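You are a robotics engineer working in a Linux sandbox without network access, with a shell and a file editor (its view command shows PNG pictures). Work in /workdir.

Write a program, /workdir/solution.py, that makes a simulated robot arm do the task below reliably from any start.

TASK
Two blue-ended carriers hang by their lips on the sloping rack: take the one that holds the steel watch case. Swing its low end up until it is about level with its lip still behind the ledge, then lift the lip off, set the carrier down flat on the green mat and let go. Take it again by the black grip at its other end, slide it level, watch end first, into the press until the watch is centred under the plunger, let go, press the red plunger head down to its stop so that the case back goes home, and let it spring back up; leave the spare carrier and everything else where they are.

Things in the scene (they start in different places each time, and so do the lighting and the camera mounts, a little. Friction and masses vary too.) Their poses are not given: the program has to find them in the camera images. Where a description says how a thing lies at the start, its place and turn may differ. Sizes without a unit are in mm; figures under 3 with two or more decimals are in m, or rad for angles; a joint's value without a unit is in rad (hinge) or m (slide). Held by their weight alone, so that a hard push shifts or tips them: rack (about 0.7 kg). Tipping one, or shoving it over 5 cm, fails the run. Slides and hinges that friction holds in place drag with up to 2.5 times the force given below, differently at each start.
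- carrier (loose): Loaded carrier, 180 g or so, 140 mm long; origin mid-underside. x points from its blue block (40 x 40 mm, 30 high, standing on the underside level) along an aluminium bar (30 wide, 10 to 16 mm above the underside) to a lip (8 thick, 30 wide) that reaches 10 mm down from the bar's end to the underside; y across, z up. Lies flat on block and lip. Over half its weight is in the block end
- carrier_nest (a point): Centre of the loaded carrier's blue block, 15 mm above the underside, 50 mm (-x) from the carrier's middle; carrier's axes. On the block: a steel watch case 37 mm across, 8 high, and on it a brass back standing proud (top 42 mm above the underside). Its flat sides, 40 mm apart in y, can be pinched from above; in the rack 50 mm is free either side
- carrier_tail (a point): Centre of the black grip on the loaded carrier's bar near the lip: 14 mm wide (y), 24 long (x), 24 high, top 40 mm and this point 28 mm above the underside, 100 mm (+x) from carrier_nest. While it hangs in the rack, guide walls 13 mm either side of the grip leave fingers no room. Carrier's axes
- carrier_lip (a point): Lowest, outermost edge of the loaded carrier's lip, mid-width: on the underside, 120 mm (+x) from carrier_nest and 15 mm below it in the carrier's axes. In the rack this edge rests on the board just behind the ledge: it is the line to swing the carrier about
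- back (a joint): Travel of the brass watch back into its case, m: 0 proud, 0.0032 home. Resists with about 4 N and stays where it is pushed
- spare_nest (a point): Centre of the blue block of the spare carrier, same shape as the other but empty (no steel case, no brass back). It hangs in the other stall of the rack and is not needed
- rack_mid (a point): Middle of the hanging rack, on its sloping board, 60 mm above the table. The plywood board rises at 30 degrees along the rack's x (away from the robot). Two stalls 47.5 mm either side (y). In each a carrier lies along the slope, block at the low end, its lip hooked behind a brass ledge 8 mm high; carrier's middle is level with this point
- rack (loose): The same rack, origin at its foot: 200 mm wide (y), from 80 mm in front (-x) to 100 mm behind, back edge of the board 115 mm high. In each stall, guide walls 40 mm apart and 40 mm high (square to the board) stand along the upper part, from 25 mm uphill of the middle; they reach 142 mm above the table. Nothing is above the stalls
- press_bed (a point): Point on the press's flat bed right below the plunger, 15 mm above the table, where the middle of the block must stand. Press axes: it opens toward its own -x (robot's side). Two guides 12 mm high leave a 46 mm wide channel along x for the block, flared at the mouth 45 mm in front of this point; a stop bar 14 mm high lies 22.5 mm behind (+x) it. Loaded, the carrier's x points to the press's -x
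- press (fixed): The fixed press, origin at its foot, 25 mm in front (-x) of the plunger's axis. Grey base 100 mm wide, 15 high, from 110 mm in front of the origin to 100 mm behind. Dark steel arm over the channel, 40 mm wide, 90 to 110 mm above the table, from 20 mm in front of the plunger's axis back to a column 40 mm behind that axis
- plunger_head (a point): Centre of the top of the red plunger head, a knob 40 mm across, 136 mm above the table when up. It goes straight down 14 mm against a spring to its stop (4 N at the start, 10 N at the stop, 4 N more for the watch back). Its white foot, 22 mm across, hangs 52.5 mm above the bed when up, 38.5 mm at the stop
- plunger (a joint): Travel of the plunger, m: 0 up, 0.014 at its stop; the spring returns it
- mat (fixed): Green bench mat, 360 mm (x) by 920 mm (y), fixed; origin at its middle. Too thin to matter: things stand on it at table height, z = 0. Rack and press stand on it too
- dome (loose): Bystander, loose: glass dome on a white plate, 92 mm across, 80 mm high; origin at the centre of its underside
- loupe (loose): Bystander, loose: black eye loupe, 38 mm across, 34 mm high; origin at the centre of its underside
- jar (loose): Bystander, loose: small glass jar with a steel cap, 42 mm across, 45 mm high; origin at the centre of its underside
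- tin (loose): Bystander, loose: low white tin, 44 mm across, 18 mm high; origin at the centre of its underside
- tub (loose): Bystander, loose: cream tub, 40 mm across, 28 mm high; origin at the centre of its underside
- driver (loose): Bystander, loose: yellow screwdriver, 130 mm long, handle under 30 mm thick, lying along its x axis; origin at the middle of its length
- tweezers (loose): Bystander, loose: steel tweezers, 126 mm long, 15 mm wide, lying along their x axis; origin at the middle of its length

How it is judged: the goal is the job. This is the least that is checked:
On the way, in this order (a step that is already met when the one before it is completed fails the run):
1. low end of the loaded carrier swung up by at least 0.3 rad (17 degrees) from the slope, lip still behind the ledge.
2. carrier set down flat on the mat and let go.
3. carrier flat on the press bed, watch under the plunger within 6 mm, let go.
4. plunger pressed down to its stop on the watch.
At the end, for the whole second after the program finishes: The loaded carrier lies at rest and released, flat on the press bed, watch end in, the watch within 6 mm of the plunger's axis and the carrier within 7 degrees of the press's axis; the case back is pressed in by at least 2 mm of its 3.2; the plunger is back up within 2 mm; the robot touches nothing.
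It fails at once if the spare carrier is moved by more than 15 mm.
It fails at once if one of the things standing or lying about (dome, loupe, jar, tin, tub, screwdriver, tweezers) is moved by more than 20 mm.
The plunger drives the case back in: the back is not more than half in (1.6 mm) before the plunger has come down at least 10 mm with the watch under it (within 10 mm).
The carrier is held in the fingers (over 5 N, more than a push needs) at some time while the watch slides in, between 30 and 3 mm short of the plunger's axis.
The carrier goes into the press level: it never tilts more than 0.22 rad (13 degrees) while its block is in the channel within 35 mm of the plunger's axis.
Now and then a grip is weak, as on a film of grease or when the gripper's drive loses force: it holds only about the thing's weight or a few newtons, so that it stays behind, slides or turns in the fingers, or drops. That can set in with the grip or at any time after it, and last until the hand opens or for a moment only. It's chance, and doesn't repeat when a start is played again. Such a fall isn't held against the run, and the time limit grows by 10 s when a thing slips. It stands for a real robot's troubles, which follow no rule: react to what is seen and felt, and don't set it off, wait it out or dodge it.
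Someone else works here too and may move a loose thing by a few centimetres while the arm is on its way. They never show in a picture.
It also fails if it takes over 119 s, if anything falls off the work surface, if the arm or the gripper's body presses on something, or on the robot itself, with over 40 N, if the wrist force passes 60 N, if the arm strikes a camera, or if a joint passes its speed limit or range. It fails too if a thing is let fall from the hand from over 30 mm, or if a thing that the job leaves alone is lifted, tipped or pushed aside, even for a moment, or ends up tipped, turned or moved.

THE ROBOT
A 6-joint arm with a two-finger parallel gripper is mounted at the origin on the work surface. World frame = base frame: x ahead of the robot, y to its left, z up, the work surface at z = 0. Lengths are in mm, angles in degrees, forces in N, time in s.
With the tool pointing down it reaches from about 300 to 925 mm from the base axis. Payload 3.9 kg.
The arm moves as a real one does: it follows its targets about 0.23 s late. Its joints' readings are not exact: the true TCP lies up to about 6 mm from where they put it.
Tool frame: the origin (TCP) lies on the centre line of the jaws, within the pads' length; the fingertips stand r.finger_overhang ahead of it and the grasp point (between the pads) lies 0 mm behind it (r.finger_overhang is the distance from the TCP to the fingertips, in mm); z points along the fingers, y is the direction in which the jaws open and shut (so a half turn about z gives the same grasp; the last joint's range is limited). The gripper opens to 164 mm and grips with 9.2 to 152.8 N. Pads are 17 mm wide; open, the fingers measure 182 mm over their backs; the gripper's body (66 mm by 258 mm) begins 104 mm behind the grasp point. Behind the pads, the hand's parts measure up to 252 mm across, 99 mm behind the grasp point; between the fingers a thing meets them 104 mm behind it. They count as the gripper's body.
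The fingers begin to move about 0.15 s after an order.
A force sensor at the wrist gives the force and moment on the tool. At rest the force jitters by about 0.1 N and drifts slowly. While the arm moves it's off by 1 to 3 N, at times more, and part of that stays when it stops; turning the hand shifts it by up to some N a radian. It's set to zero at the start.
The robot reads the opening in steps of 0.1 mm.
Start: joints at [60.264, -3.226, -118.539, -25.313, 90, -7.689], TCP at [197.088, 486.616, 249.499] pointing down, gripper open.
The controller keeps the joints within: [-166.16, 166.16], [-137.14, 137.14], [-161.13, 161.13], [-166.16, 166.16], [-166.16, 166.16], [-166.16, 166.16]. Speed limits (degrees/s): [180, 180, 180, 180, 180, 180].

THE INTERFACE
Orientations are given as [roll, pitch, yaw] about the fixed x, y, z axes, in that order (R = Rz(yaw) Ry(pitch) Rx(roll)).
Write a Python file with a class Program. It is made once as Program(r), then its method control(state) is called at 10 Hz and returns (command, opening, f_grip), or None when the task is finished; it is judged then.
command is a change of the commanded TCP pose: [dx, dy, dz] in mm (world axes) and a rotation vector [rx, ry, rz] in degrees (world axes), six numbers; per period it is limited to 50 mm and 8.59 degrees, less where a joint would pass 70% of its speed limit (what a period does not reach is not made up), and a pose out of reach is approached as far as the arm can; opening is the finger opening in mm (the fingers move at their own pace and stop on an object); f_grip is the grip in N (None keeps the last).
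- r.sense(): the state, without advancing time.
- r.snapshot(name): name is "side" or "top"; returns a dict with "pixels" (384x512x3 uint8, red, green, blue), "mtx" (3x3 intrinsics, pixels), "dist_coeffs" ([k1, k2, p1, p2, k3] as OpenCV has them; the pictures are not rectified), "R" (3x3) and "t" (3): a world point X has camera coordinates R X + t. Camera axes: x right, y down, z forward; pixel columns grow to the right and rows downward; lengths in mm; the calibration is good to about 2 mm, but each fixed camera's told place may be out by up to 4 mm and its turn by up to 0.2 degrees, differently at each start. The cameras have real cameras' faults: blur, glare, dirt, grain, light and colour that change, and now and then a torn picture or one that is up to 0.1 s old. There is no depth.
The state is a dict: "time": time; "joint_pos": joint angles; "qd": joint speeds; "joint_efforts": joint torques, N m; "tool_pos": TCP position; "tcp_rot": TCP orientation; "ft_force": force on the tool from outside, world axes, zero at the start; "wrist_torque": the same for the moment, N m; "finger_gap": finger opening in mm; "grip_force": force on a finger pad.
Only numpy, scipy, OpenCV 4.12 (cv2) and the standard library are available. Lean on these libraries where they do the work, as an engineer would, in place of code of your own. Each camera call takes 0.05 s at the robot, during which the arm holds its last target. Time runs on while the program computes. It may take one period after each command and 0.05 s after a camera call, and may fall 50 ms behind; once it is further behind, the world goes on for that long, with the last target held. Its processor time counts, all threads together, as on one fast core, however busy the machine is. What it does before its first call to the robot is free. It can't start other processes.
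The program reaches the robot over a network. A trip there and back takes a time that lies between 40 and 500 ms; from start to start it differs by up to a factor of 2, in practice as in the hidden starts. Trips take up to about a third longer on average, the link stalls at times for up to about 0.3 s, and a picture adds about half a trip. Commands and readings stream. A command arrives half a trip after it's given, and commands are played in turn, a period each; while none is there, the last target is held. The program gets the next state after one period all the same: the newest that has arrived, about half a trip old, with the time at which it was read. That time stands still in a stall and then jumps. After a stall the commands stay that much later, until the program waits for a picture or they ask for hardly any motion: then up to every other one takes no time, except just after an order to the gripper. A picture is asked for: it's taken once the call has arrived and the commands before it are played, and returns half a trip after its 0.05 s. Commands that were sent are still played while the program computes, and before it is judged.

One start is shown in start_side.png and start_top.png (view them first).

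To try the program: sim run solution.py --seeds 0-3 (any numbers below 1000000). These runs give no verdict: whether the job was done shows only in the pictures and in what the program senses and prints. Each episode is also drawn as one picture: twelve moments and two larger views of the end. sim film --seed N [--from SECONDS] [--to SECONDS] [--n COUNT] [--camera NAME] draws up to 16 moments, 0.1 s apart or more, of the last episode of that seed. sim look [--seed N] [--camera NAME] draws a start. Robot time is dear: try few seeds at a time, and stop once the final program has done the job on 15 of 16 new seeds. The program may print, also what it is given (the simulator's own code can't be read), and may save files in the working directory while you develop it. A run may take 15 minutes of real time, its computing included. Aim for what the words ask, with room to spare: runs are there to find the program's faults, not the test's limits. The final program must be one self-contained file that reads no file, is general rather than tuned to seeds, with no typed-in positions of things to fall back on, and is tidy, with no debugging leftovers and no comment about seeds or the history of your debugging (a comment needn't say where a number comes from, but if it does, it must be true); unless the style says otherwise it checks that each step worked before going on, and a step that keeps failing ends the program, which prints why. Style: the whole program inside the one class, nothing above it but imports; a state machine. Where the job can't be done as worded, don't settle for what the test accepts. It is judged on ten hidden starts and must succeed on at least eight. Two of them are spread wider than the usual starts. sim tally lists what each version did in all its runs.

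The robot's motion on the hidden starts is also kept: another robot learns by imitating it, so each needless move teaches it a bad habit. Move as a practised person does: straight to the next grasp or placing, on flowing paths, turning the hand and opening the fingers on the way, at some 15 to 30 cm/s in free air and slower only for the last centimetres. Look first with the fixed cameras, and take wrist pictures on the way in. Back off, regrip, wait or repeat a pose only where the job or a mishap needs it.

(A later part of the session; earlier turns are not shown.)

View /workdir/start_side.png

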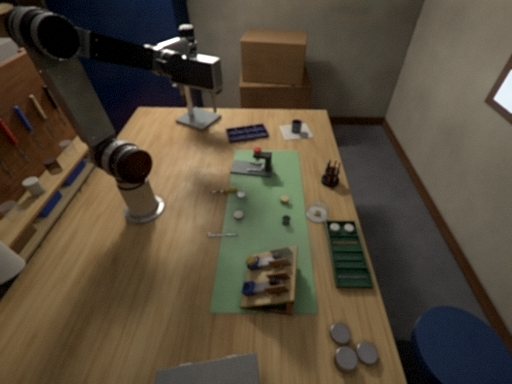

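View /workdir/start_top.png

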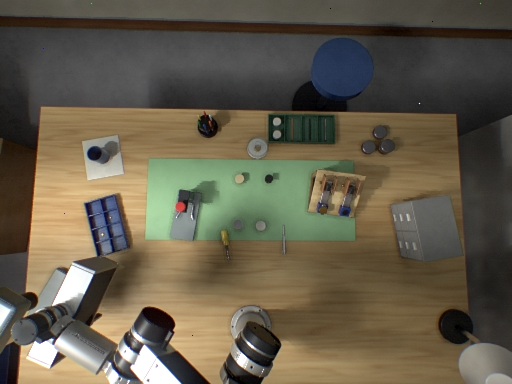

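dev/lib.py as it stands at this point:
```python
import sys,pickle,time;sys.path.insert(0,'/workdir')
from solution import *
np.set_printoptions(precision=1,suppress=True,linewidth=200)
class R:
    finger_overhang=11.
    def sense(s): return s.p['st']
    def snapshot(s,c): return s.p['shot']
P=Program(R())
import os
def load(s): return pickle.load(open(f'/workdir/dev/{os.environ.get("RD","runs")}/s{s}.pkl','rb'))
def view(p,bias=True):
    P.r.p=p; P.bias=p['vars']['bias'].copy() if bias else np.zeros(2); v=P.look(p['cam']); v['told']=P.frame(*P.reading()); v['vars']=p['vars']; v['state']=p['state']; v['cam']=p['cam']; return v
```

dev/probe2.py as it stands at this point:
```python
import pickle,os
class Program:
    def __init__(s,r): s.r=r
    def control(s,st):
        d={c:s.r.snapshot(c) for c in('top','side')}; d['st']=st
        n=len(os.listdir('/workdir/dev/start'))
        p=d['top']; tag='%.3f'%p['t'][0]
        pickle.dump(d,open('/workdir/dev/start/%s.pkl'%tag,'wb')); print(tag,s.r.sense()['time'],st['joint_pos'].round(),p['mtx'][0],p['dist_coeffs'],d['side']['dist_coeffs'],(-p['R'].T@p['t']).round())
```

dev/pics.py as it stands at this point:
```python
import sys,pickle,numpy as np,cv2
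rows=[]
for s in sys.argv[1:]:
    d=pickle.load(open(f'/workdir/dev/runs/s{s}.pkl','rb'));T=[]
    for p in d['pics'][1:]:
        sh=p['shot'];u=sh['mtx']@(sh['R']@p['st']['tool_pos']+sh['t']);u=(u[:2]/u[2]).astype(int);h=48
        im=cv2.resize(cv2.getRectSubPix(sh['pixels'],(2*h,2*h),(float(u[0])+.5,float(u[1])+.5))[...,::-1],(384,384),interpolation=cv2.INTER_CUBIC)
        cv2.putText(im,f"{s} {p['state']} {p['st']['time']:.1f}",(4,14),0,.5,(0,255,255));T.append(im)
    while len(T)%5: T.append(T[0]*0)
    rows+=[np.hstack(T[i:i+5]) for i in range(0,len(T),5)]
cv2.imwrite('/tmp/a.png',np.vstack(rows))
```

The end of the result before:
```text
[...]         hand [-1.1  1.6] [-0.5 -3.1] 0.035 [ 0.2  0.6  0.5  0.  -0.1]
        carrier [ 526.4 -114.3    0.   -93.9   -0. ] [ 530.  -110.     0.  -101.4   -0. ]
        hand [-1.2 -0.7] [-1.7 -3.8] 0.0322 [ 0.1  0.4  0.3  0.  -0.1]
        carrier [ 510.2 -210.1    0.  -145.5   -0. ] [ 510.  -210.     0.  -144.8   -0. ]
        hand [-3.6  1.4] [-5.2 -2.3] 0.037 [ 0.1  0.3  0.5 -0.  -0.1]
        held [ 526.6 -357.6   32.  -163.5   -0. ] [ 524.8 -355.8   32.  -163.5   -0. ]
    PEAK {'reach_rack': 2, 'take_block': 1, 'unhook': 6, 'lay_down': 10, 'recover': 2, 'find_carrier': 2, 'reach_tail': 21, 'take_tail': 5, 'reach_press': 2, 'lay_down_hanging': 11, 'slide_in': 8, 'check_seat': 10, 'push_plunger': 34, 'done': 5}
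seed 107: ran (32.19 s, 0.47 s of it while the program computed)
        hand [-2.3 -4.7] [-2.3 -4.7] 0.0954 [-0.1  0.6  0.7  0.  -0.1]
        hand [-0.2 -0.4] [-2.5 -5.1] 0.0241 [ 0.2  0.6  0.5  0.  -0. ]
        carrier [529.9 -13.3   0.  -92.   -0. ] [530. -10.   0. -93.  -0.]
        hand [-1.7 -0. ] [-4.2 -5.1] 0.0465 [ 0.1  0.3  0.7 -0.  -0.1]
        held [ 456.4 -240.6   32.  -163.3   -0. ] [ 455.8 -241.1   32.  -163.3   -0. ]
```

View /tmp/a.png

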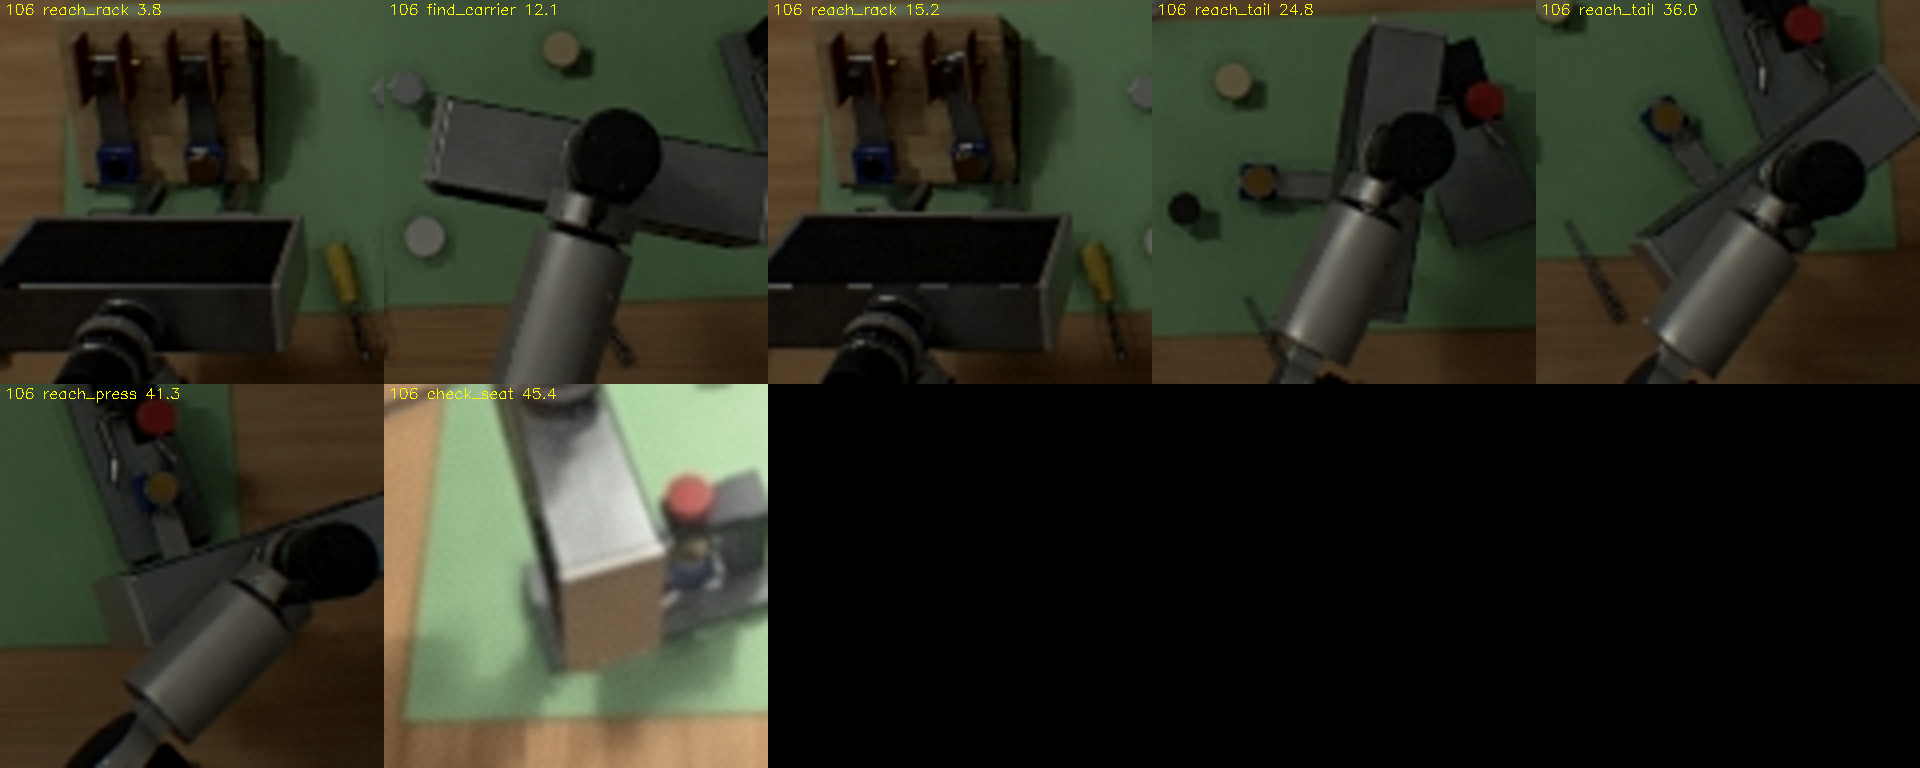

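```bash
cd /workdir && cat > dev/t13.py <<'E'
import sys;sys.path.insert(0,'/workdir/dev')
from lib import *
from scipy.spatial.transform import Rotation as Ro
T=[]
for rd,seeds in (('runs1',range(1,9)),('runs',range(100,108))):
  os.environ['RD']=rd
  for s in seeds:
    try: d=load(s)
    except Exception as e: print(s,e); continue
    L=d['log'];i=[k for k,l in enumerate(L) if l['state']=='unhook'][0]
    st=[l['st'] for l in L]
    print(s,'gap',st[i+10]['finger_gap'],'Tz',np.round([st[k]['wrist_torque'][2] for k in range(i-3,i+26,2)],2).tolist())
    if rd=='runs':
        P.first=view(d['pics'][0]); v=view(d['pics'][1]); f=P.fit(P.hand_model,v['told'],v,P.SHIFT,behind=P.first,mask='arm')
        u=P.project(v,v['told'][:3,3]+[-60,0,120]).astype(int);h=80;k=3
        im=cv2.resize(cv2.getRectSubPix(np.clip(v['image'],0,255).astype(np.uint8),(2*h,2*h),(float(u[0])-.5,float(u[1])-.5))[...,::-1],None,fx=k,fy=k,interpolation=cv2.INTER_CUBIC)
        for m,pose in ((P.hand_model,f['pose']),(P.rack_models[int(d['pics'][1]['vars']['side'])],d['pics'][1]['vars']['rack'])):
            px=(P.project(v,P.apply(pose,m['points']))-(u-h)+.5)*k-.5
            for p in (px[:8] if m is P.hand_model else px): cv2.circle(im,tuple(np.rint(p*16).astype(int)),20,(0,255,255),-1,shift=4)
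        px=(P.project(v,P.apply(f['pose'],[(0,y,-11) for y in (-38,38)]))-(u-h)+.5)*k-.5
        for p in px: cv2.circle(im,tuple(np.rint(p*16).astype(int)),24,(0,0,255),-1,shift=4)
        cv2.putText(im,str(s),(4,14),0,.5,(0,255,255));T.append(im)
cv2.imwrite('/tmp/a.png',np.vstack([np.hstack(T[:4]),np.hstack(T[4:])]))
E
python3 dev/t13.py
```

View /tmp/a.png

```text
1 gap 39.72 Tz [-0.01, -0.01, 0.18, 0.26, 0.2, 0.2, -0.04, 0.11, 0.06, 0.03, 0.03, -0.02, -0.02, -0.0, 0.01]
2 gap 39.96 Tz [0.01, 0.01, -0.11, -0.06, -0.07, 0.06, 0.01, -0.03, 0.0, -0.01, 0.01, 0.01, 0.02, 0.01, 0.0]
3 gap 39.84 Tz [-0.01, 0.04, 0.09, 0.08, 0.09, -0.0, 0.03, 0.07, 0.03, 0.02, 0.0, -0.0, -0.01, -0.01, -0.01]
4 gap 39.96 Tz [-0.01, 0.05, -0.11, -0.09, -0.02, 0.19, 0.05, -0.02, -0.02, -0.03, 0.01, 0.07, 0.05, 0.01, -0.01]
5 gap 39.84 Tz [-0.02, 0.07, -0.17, -0.09, -0.07, 0.23, 0.04, -0.11, -0.04, -0.04, -0.0, 0.04, 0.01, -0.03, -0.03]
6 gap 39.72 Tz [0.02, 0.1, -0.25, -0.33, -0.29, -0.07, 0.12, -0.08, -0.05, -0.0, 0.02, 0.06, 0.03, 0.04, 0.02]
7 gap 39.72 Tz [-0.0, -0.01, 0.1, 0.09, 0.08, -0.14, 0.06, 0.08, 0.03, -0.0, -0.02, -0.04, -0.0, 0.01, -0.02]
8 gap 40.919999999999995 Tz [0.02, 0.08, -0.06, -0.06, -0.06, 0.21, 0.18, 0.12, 0.11, 0.09, 0.04, -0.01, -0.03, 0.01, 0.03]
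100 gap 39.84 Tz [-0.0, -0.15, 0.28, -0.0, 0.07, 0.05, -0.02, -0.01, -0.01, 0.0, 0.0, -0.0, -0.0, 0.0, 0.0]
101 gap 39.84 Tz [0.01, -0.0, 0.11, 0.12, 0.02, -0.02, 0.07, 0.03, 0.03, 0.0, 0.01, 0.01, -0.01, 0.02, 0.01]
102 gap 39.84 Tz [0.0, -0.01, -0.2, -0.02, 0.17, 0.05, -0.01, 0.0, 0.02, 0.0, -0.01, 0.0, 0.0, 0.0, -0.0]
103 gap 39.84 Tz [0.01, -0.0, 0.06, 0.05, 0.11, -0.01, 0.09, 0.04, 0.03, -0.01, -0.0, 0.0, -0.01, -0.0, 0.02]
104 gap 39.96 Tz [0.0, -0.01, -0.07, -0.09, -0.12, 0.1, -0.04, -0.03, 0.01, 0.01, 0.04, 0.0, 0.0, -0.01, 0.01]
105 gap 39.96 Tz [0.0, -0.03, -0.1, -0.13, 0.16, 0.03, -0.03, -0.02, 0.03, 0.0, 0.03, -0.0, -0.02, -0.01, -0.01]
106 gap 39.84 Tz [0.01, 0.1, 0.37, 0.22, 0.51, 0.44, 0.36, 0.29, 0.26, 0.24, 0.22, 0.21, 0.21, 0.19, 0.02]
107 gap 39.96 Tz [0.02, 0.0, -0.05, -0.06, -0.07, 0.12, 0.01, -0.02, -0.02, 0.0, 0.02, 0.0, -0.01, 0.02, -0.01]
```

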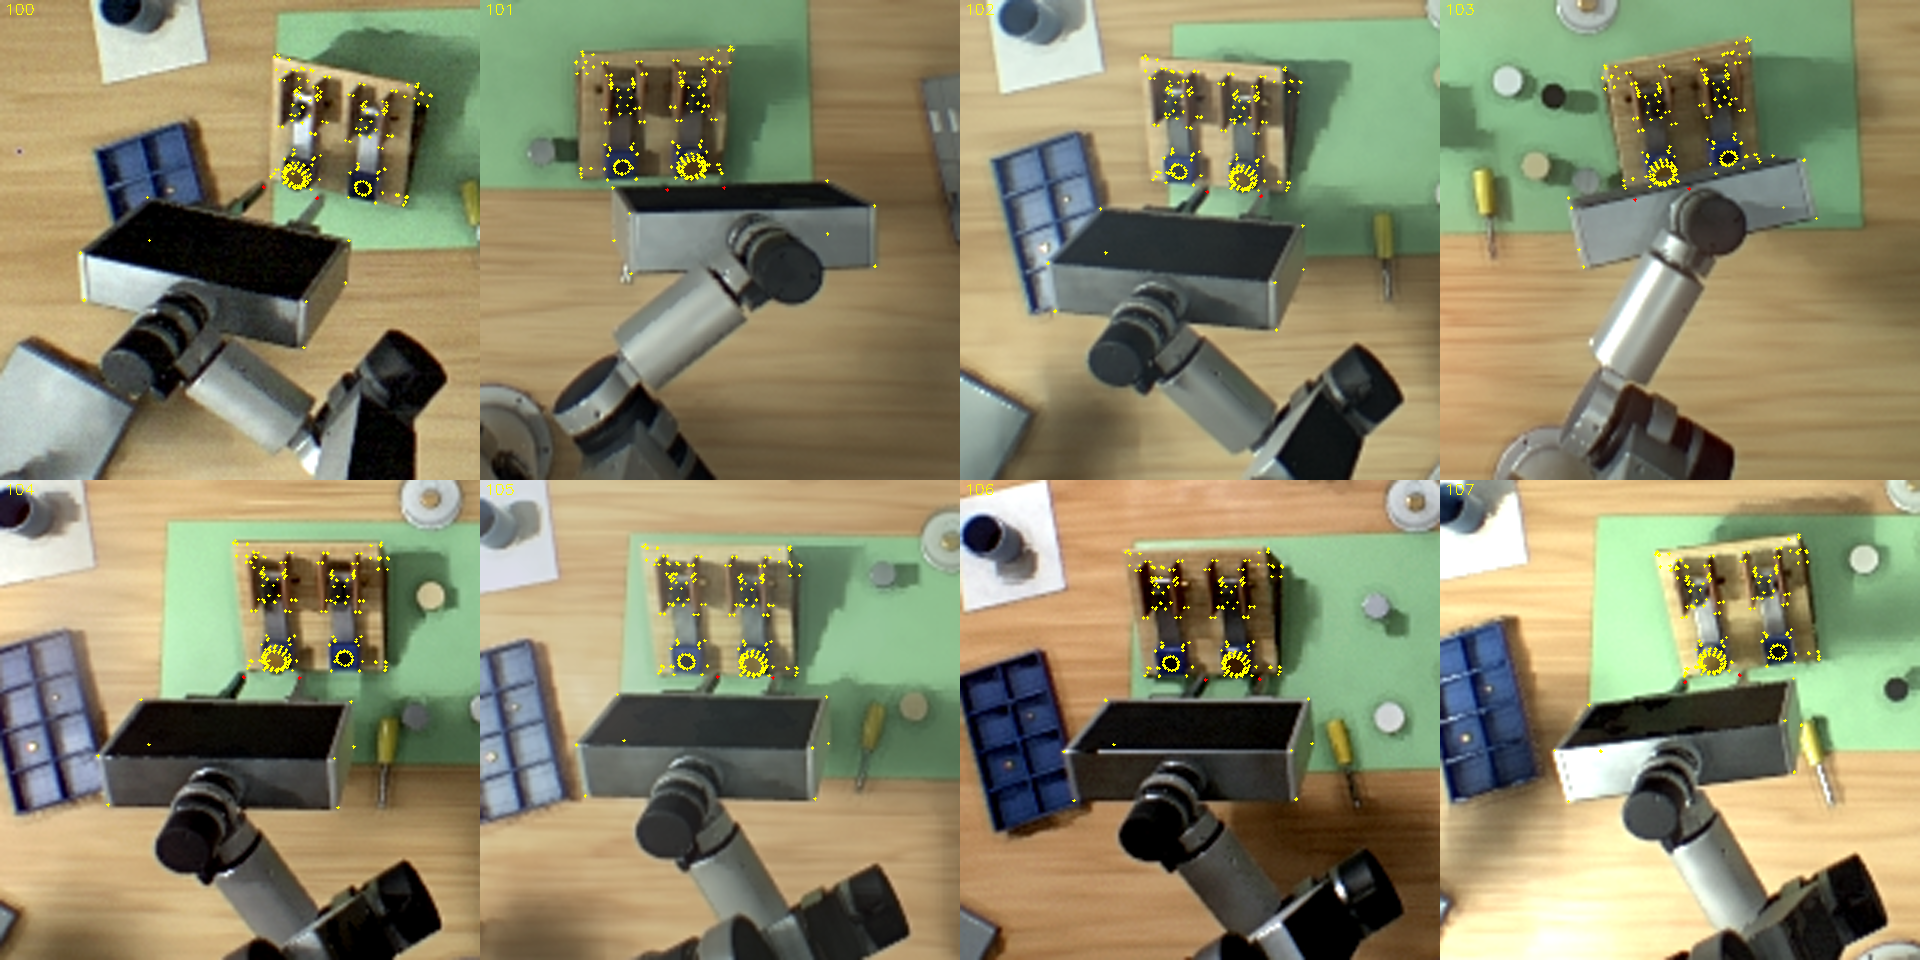

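```bash
cd /workdir && cat > dev/t14.py <<'E'
import sys;sys.path.insert(0,'/workdir/dev')
from lib import *
T=[]
for rd,seeds in (('runs1',range(1,9)),('runs',range(100,108))):
  os.environ['RD']=rd
  for s in seeds:
    d=load(s); va=d['pics'][1]['vars']; side=int(va['side']); rack=va['rack']; m=P.rack_models[side]
    out=[]
    for k in (0,1):
        v=view(d['pics'][k]); r=rack
        for it in range(3): r=P.fit(m,r,v,P.PLANAR)['pose']
        out.append(P.flatten(np.linalg.inv(rack)@r,0)[[0,1,3]])
        c=rack@P.stall(side)
        for it in range(2): c=P.fit(P.carrier_model,c,v,P.PLANAR)['pose']
        out.append(P.flatten(np.linalg.inv(rack@P.stall(side))@c,0)[[0,1,3]])
    print(s,*out)
    if s in (106,8):
      for k in (0,1):
        v=view(d['pics'][k])
        u=P.project(v,rack[:3,3]+[0,0,60]).astype(int);h=40;k=8
        im=cv2.resize(cv2.getRectSubPix(np.clip((v['image']/255)**.7*255,0,255).astype(np.uint8),(2*h,2*h),(float(u[0])-.5,float(u[1])-.5))[...,::-1],None,fx=k,fy=k,interpolation=cv2.INTER_CUBIC)
        px=(P.project(v,P.apply(rack,m['points']))-(u-h)+.5)*k-.5
        for p in px: cv2.circle(im,tuple(np.rint(p*16).astype(int)),24,(0,255,255),-1,shift=4)
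        T.append(im)
cv2.imwrite('/tmp/a.png',np.vstack([np.hstack(T[:2]),np.hstack(T[2:])]))
E
python3 dev/t14.py
```

View /tmp/a.png

```text
1 [ 0.2  0.1 -0. ] [ 0.5  0.3 -0.6] [0.1 0.1 0.1] [ 0.3  0.5 -0.9]
2 [0.1 0.  0.1] [-1.1  0.2  3.7] [0.1 0.  0.2] [-2.4  0.5  0.9]
3 [ 0.4  0.  -0.1] [ 1.  -0.  -0.4] [ 0.3 -0.1 -0.2] [ 1.  -0.2 -0.9]
4 [0.3 0.2 0.2] [0.4 0.4 0.2] [-0.4  0.2 -0.2] [0.4 0.5 0.8]
5 [0.3 0.  0.1] [0.8 1.4 1.9] [ 0.2 -0.2  0.2] [0.7 1.1 2.1]
6 [0.4 0.1 0.1] [-0.6  0.8 -0.8] [-0.1  0.1 -0.3] [ 0.6  1.  -0.7]
7 [ 0.1  0.1 -0. ] [ 0.2 -0.3  0.7] [ 0.6 -0.3 -0.5] [ 0.4 -0.2  0.1]
8 [0.5 0.6 0.6] [-1.6 -0.1  1.7] [-4.8  0.1 -0.9] [-2.5  0.2  0.8]
100 [ 0. -0.  0.] [-0.8  1.1 -0.8] [0.2 0.7 0.3] [-0.  -0.3  0. ]
101 [ 0.  0. -0.] [ 0.7 -0.4 -1.2] [-0.1 -0.5 -0.2] [ 1.  0. -1.]
102 [-0.  -0.1  0. ] [-0.3  0.7  1.7] [-0.   0.2  0. ] [-0.3  1.   2.1]
103 [-0. -0. -0.] [ 0.1 -0.4  0.2] [-0.6  0.3 -0.3] [ 0.1  0.3 -0.6]
104 [-0.1  0.   0.1] [-1.4 -0.3 -0.7] [-0.2  0.1  0.1] [-1.3 -0.4 -0.5]
105 [ 0. -0.  0.] [ 0.  -0.1  0.1] [-0.2 -0.2  0.1] [ 0.2 -0.2  1. ]
106 [-0.   0.1 -0. ] [-0.3 -0.5  0.1] [-0.4  0.3  0.1] [-0.9  0.2 -0. ]
107 [0. 0. 0.] [ 0.  -1.1  0.4] [ 0.3 -0.1  0.1] [ 0.1 -1.7  1. ]
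```

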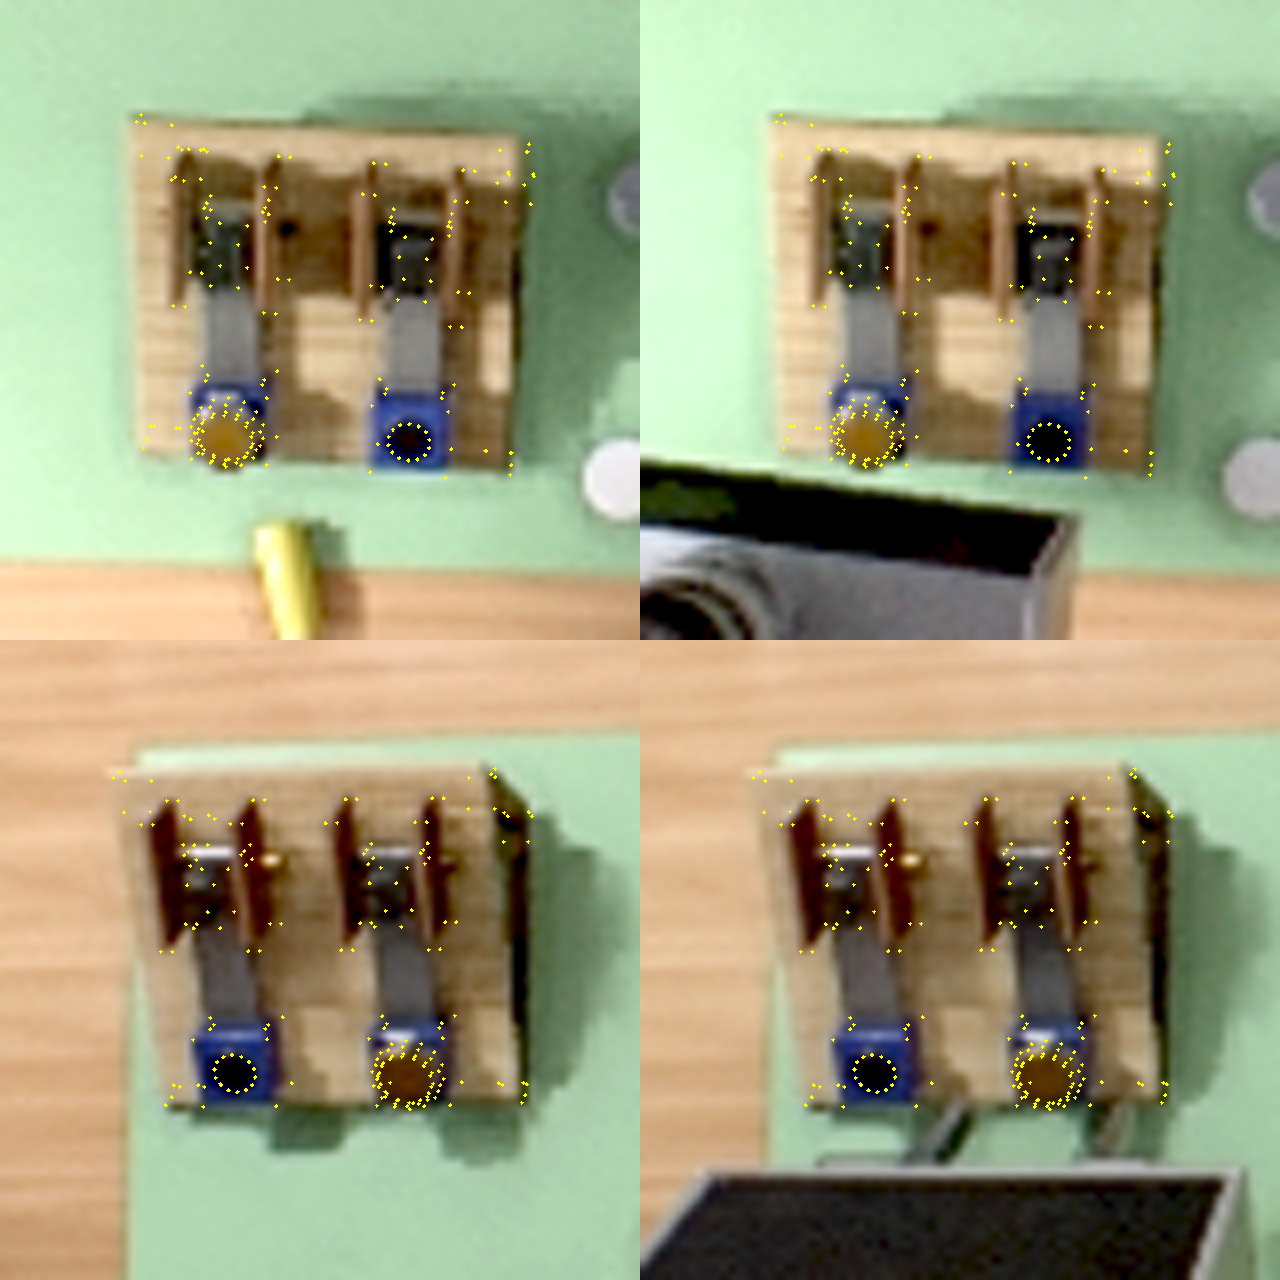

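```bash
cd /workdir && cat > dev/t15.py <<'E'
import sys;sys.path.insert(0,'/workdir/dev')
from lib import *
T=[]
for s in range(100,108):
    d=load(s); P.first=view(d['pics'][0],False)
    for p in d['pics'][1:]:
        if p['state']!='reach_rack': continue
        v=view(p,False); r=v['told'];out=[]
        for it in range(4): f=P.fit(P.hand_model,r,v,P.SHIFT,behind=P.first,mask='arm'); r=f['pose']; out.append((r-v['told'])[:2,3])
        ax=np.vstack([P.PLANAR,[0,0,2,0,0,0]])
        q=r
        for it in range(3): g=P.fit(P.hand_model,q,v,ax,behind=P.first,mask='arm'); q=g['pose']
        print(s,*out,round(f['error'],3),'|',P.flatten(q,0)-P.flatten(v['told'],0),round(g['error'],3))
        if s in (106,100):
            u=P.project(v,P.apply(r,[0,0,150])).astype(int);k=7
            im=cv2.resize(cv2.getRectSubPix(np.clip((v['image']/255)**.6*255,0,255).astype(np.uint8),(120,80),(float(u[0])-.5,float(u[1])-.5))[...,::-1],None,fx=k,fy=k,interpolation=cv2.INTER_CUBIC)
            px=(P.project(v,P.apply(r,np.vstack([P.hand_model['points'],[(x,y,-11) for x in (-8,8) for y in (-38,38)]])))-(u-[60,40])+.5)*k-.5
            for p in px: cv2.circle(im,tuple(np.rint(p*16).astype(int)),30,(0,255,255),-1,shift=4)
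            T.append(im)
cv2.imwrite('/tmp/a.png',np.vstack([np.hstack(T[:2]),np.hstack([T[2],T[2]*0])]))
E
python3 dev/t15.py
```

View /tmp/a.png

```text
100 [-2.1 -7.3] [-2.1 -7.3] [-2.1 -7.6] [-2.1 -7.6] 0.101 | [ -1.5 -14.4  15.7  -0.    0. ] 0.1
101 [-2.7  1.2] [-2.7  0.8] [-2.7  1. ] [-2.7  0.8] 0.045 | [-3.1 -2.3 -7.8 -0.1  0. ] 0.045
102 [-0.4  1.5] [-0.4  1.5] [-0.4  1.6] [-0.4  1.6] 0.047 | [-0.3  0.4  3.5 -0.   0. ] 0.046
103 [-2.2  8.1] [-2.2  8.1] [-2.2  8.1] [-2.2  8.1] 0.033 | [-2.2  8.2 -0.3  0.5  0. ] 0.032
104 [-4.3 -1.6] [-4.4 -1.5] [-4.4 -1.5] [-4.3 -1.5] 0.071 | [-4.2 -5.7 11.  -0.6  0. ] 0.066
105 [1.5 3.9] [1.5 3.9] [1.5 3.9] [1.5 3.9] 0.041 | [ 1.4  0.5  7.1 -0.7  0. ] 0.039
106 [-0.9 -3.1] [-0.9 -3.1] [-1. -3.] [-0.9 -3.1] 0.11 | [-1.8 -8.4 12.8 -0.5  0. ] 0.102
106 [ 0.5 -4.7] [ 0.6 -5. ] [ 0.3 -4.4] [ 0.5 -5. ] 0.096 | [ -0.  -10.8  15.3  -0.4   0. ] 0.086
107 [-2.3 -4.7] [-2.3 -4.7] [-2.2 -4.7] [-2.3 -4.7] 0.095 | [-1.8 -6.9  3.4 -0.8  0. ] 0.093
```

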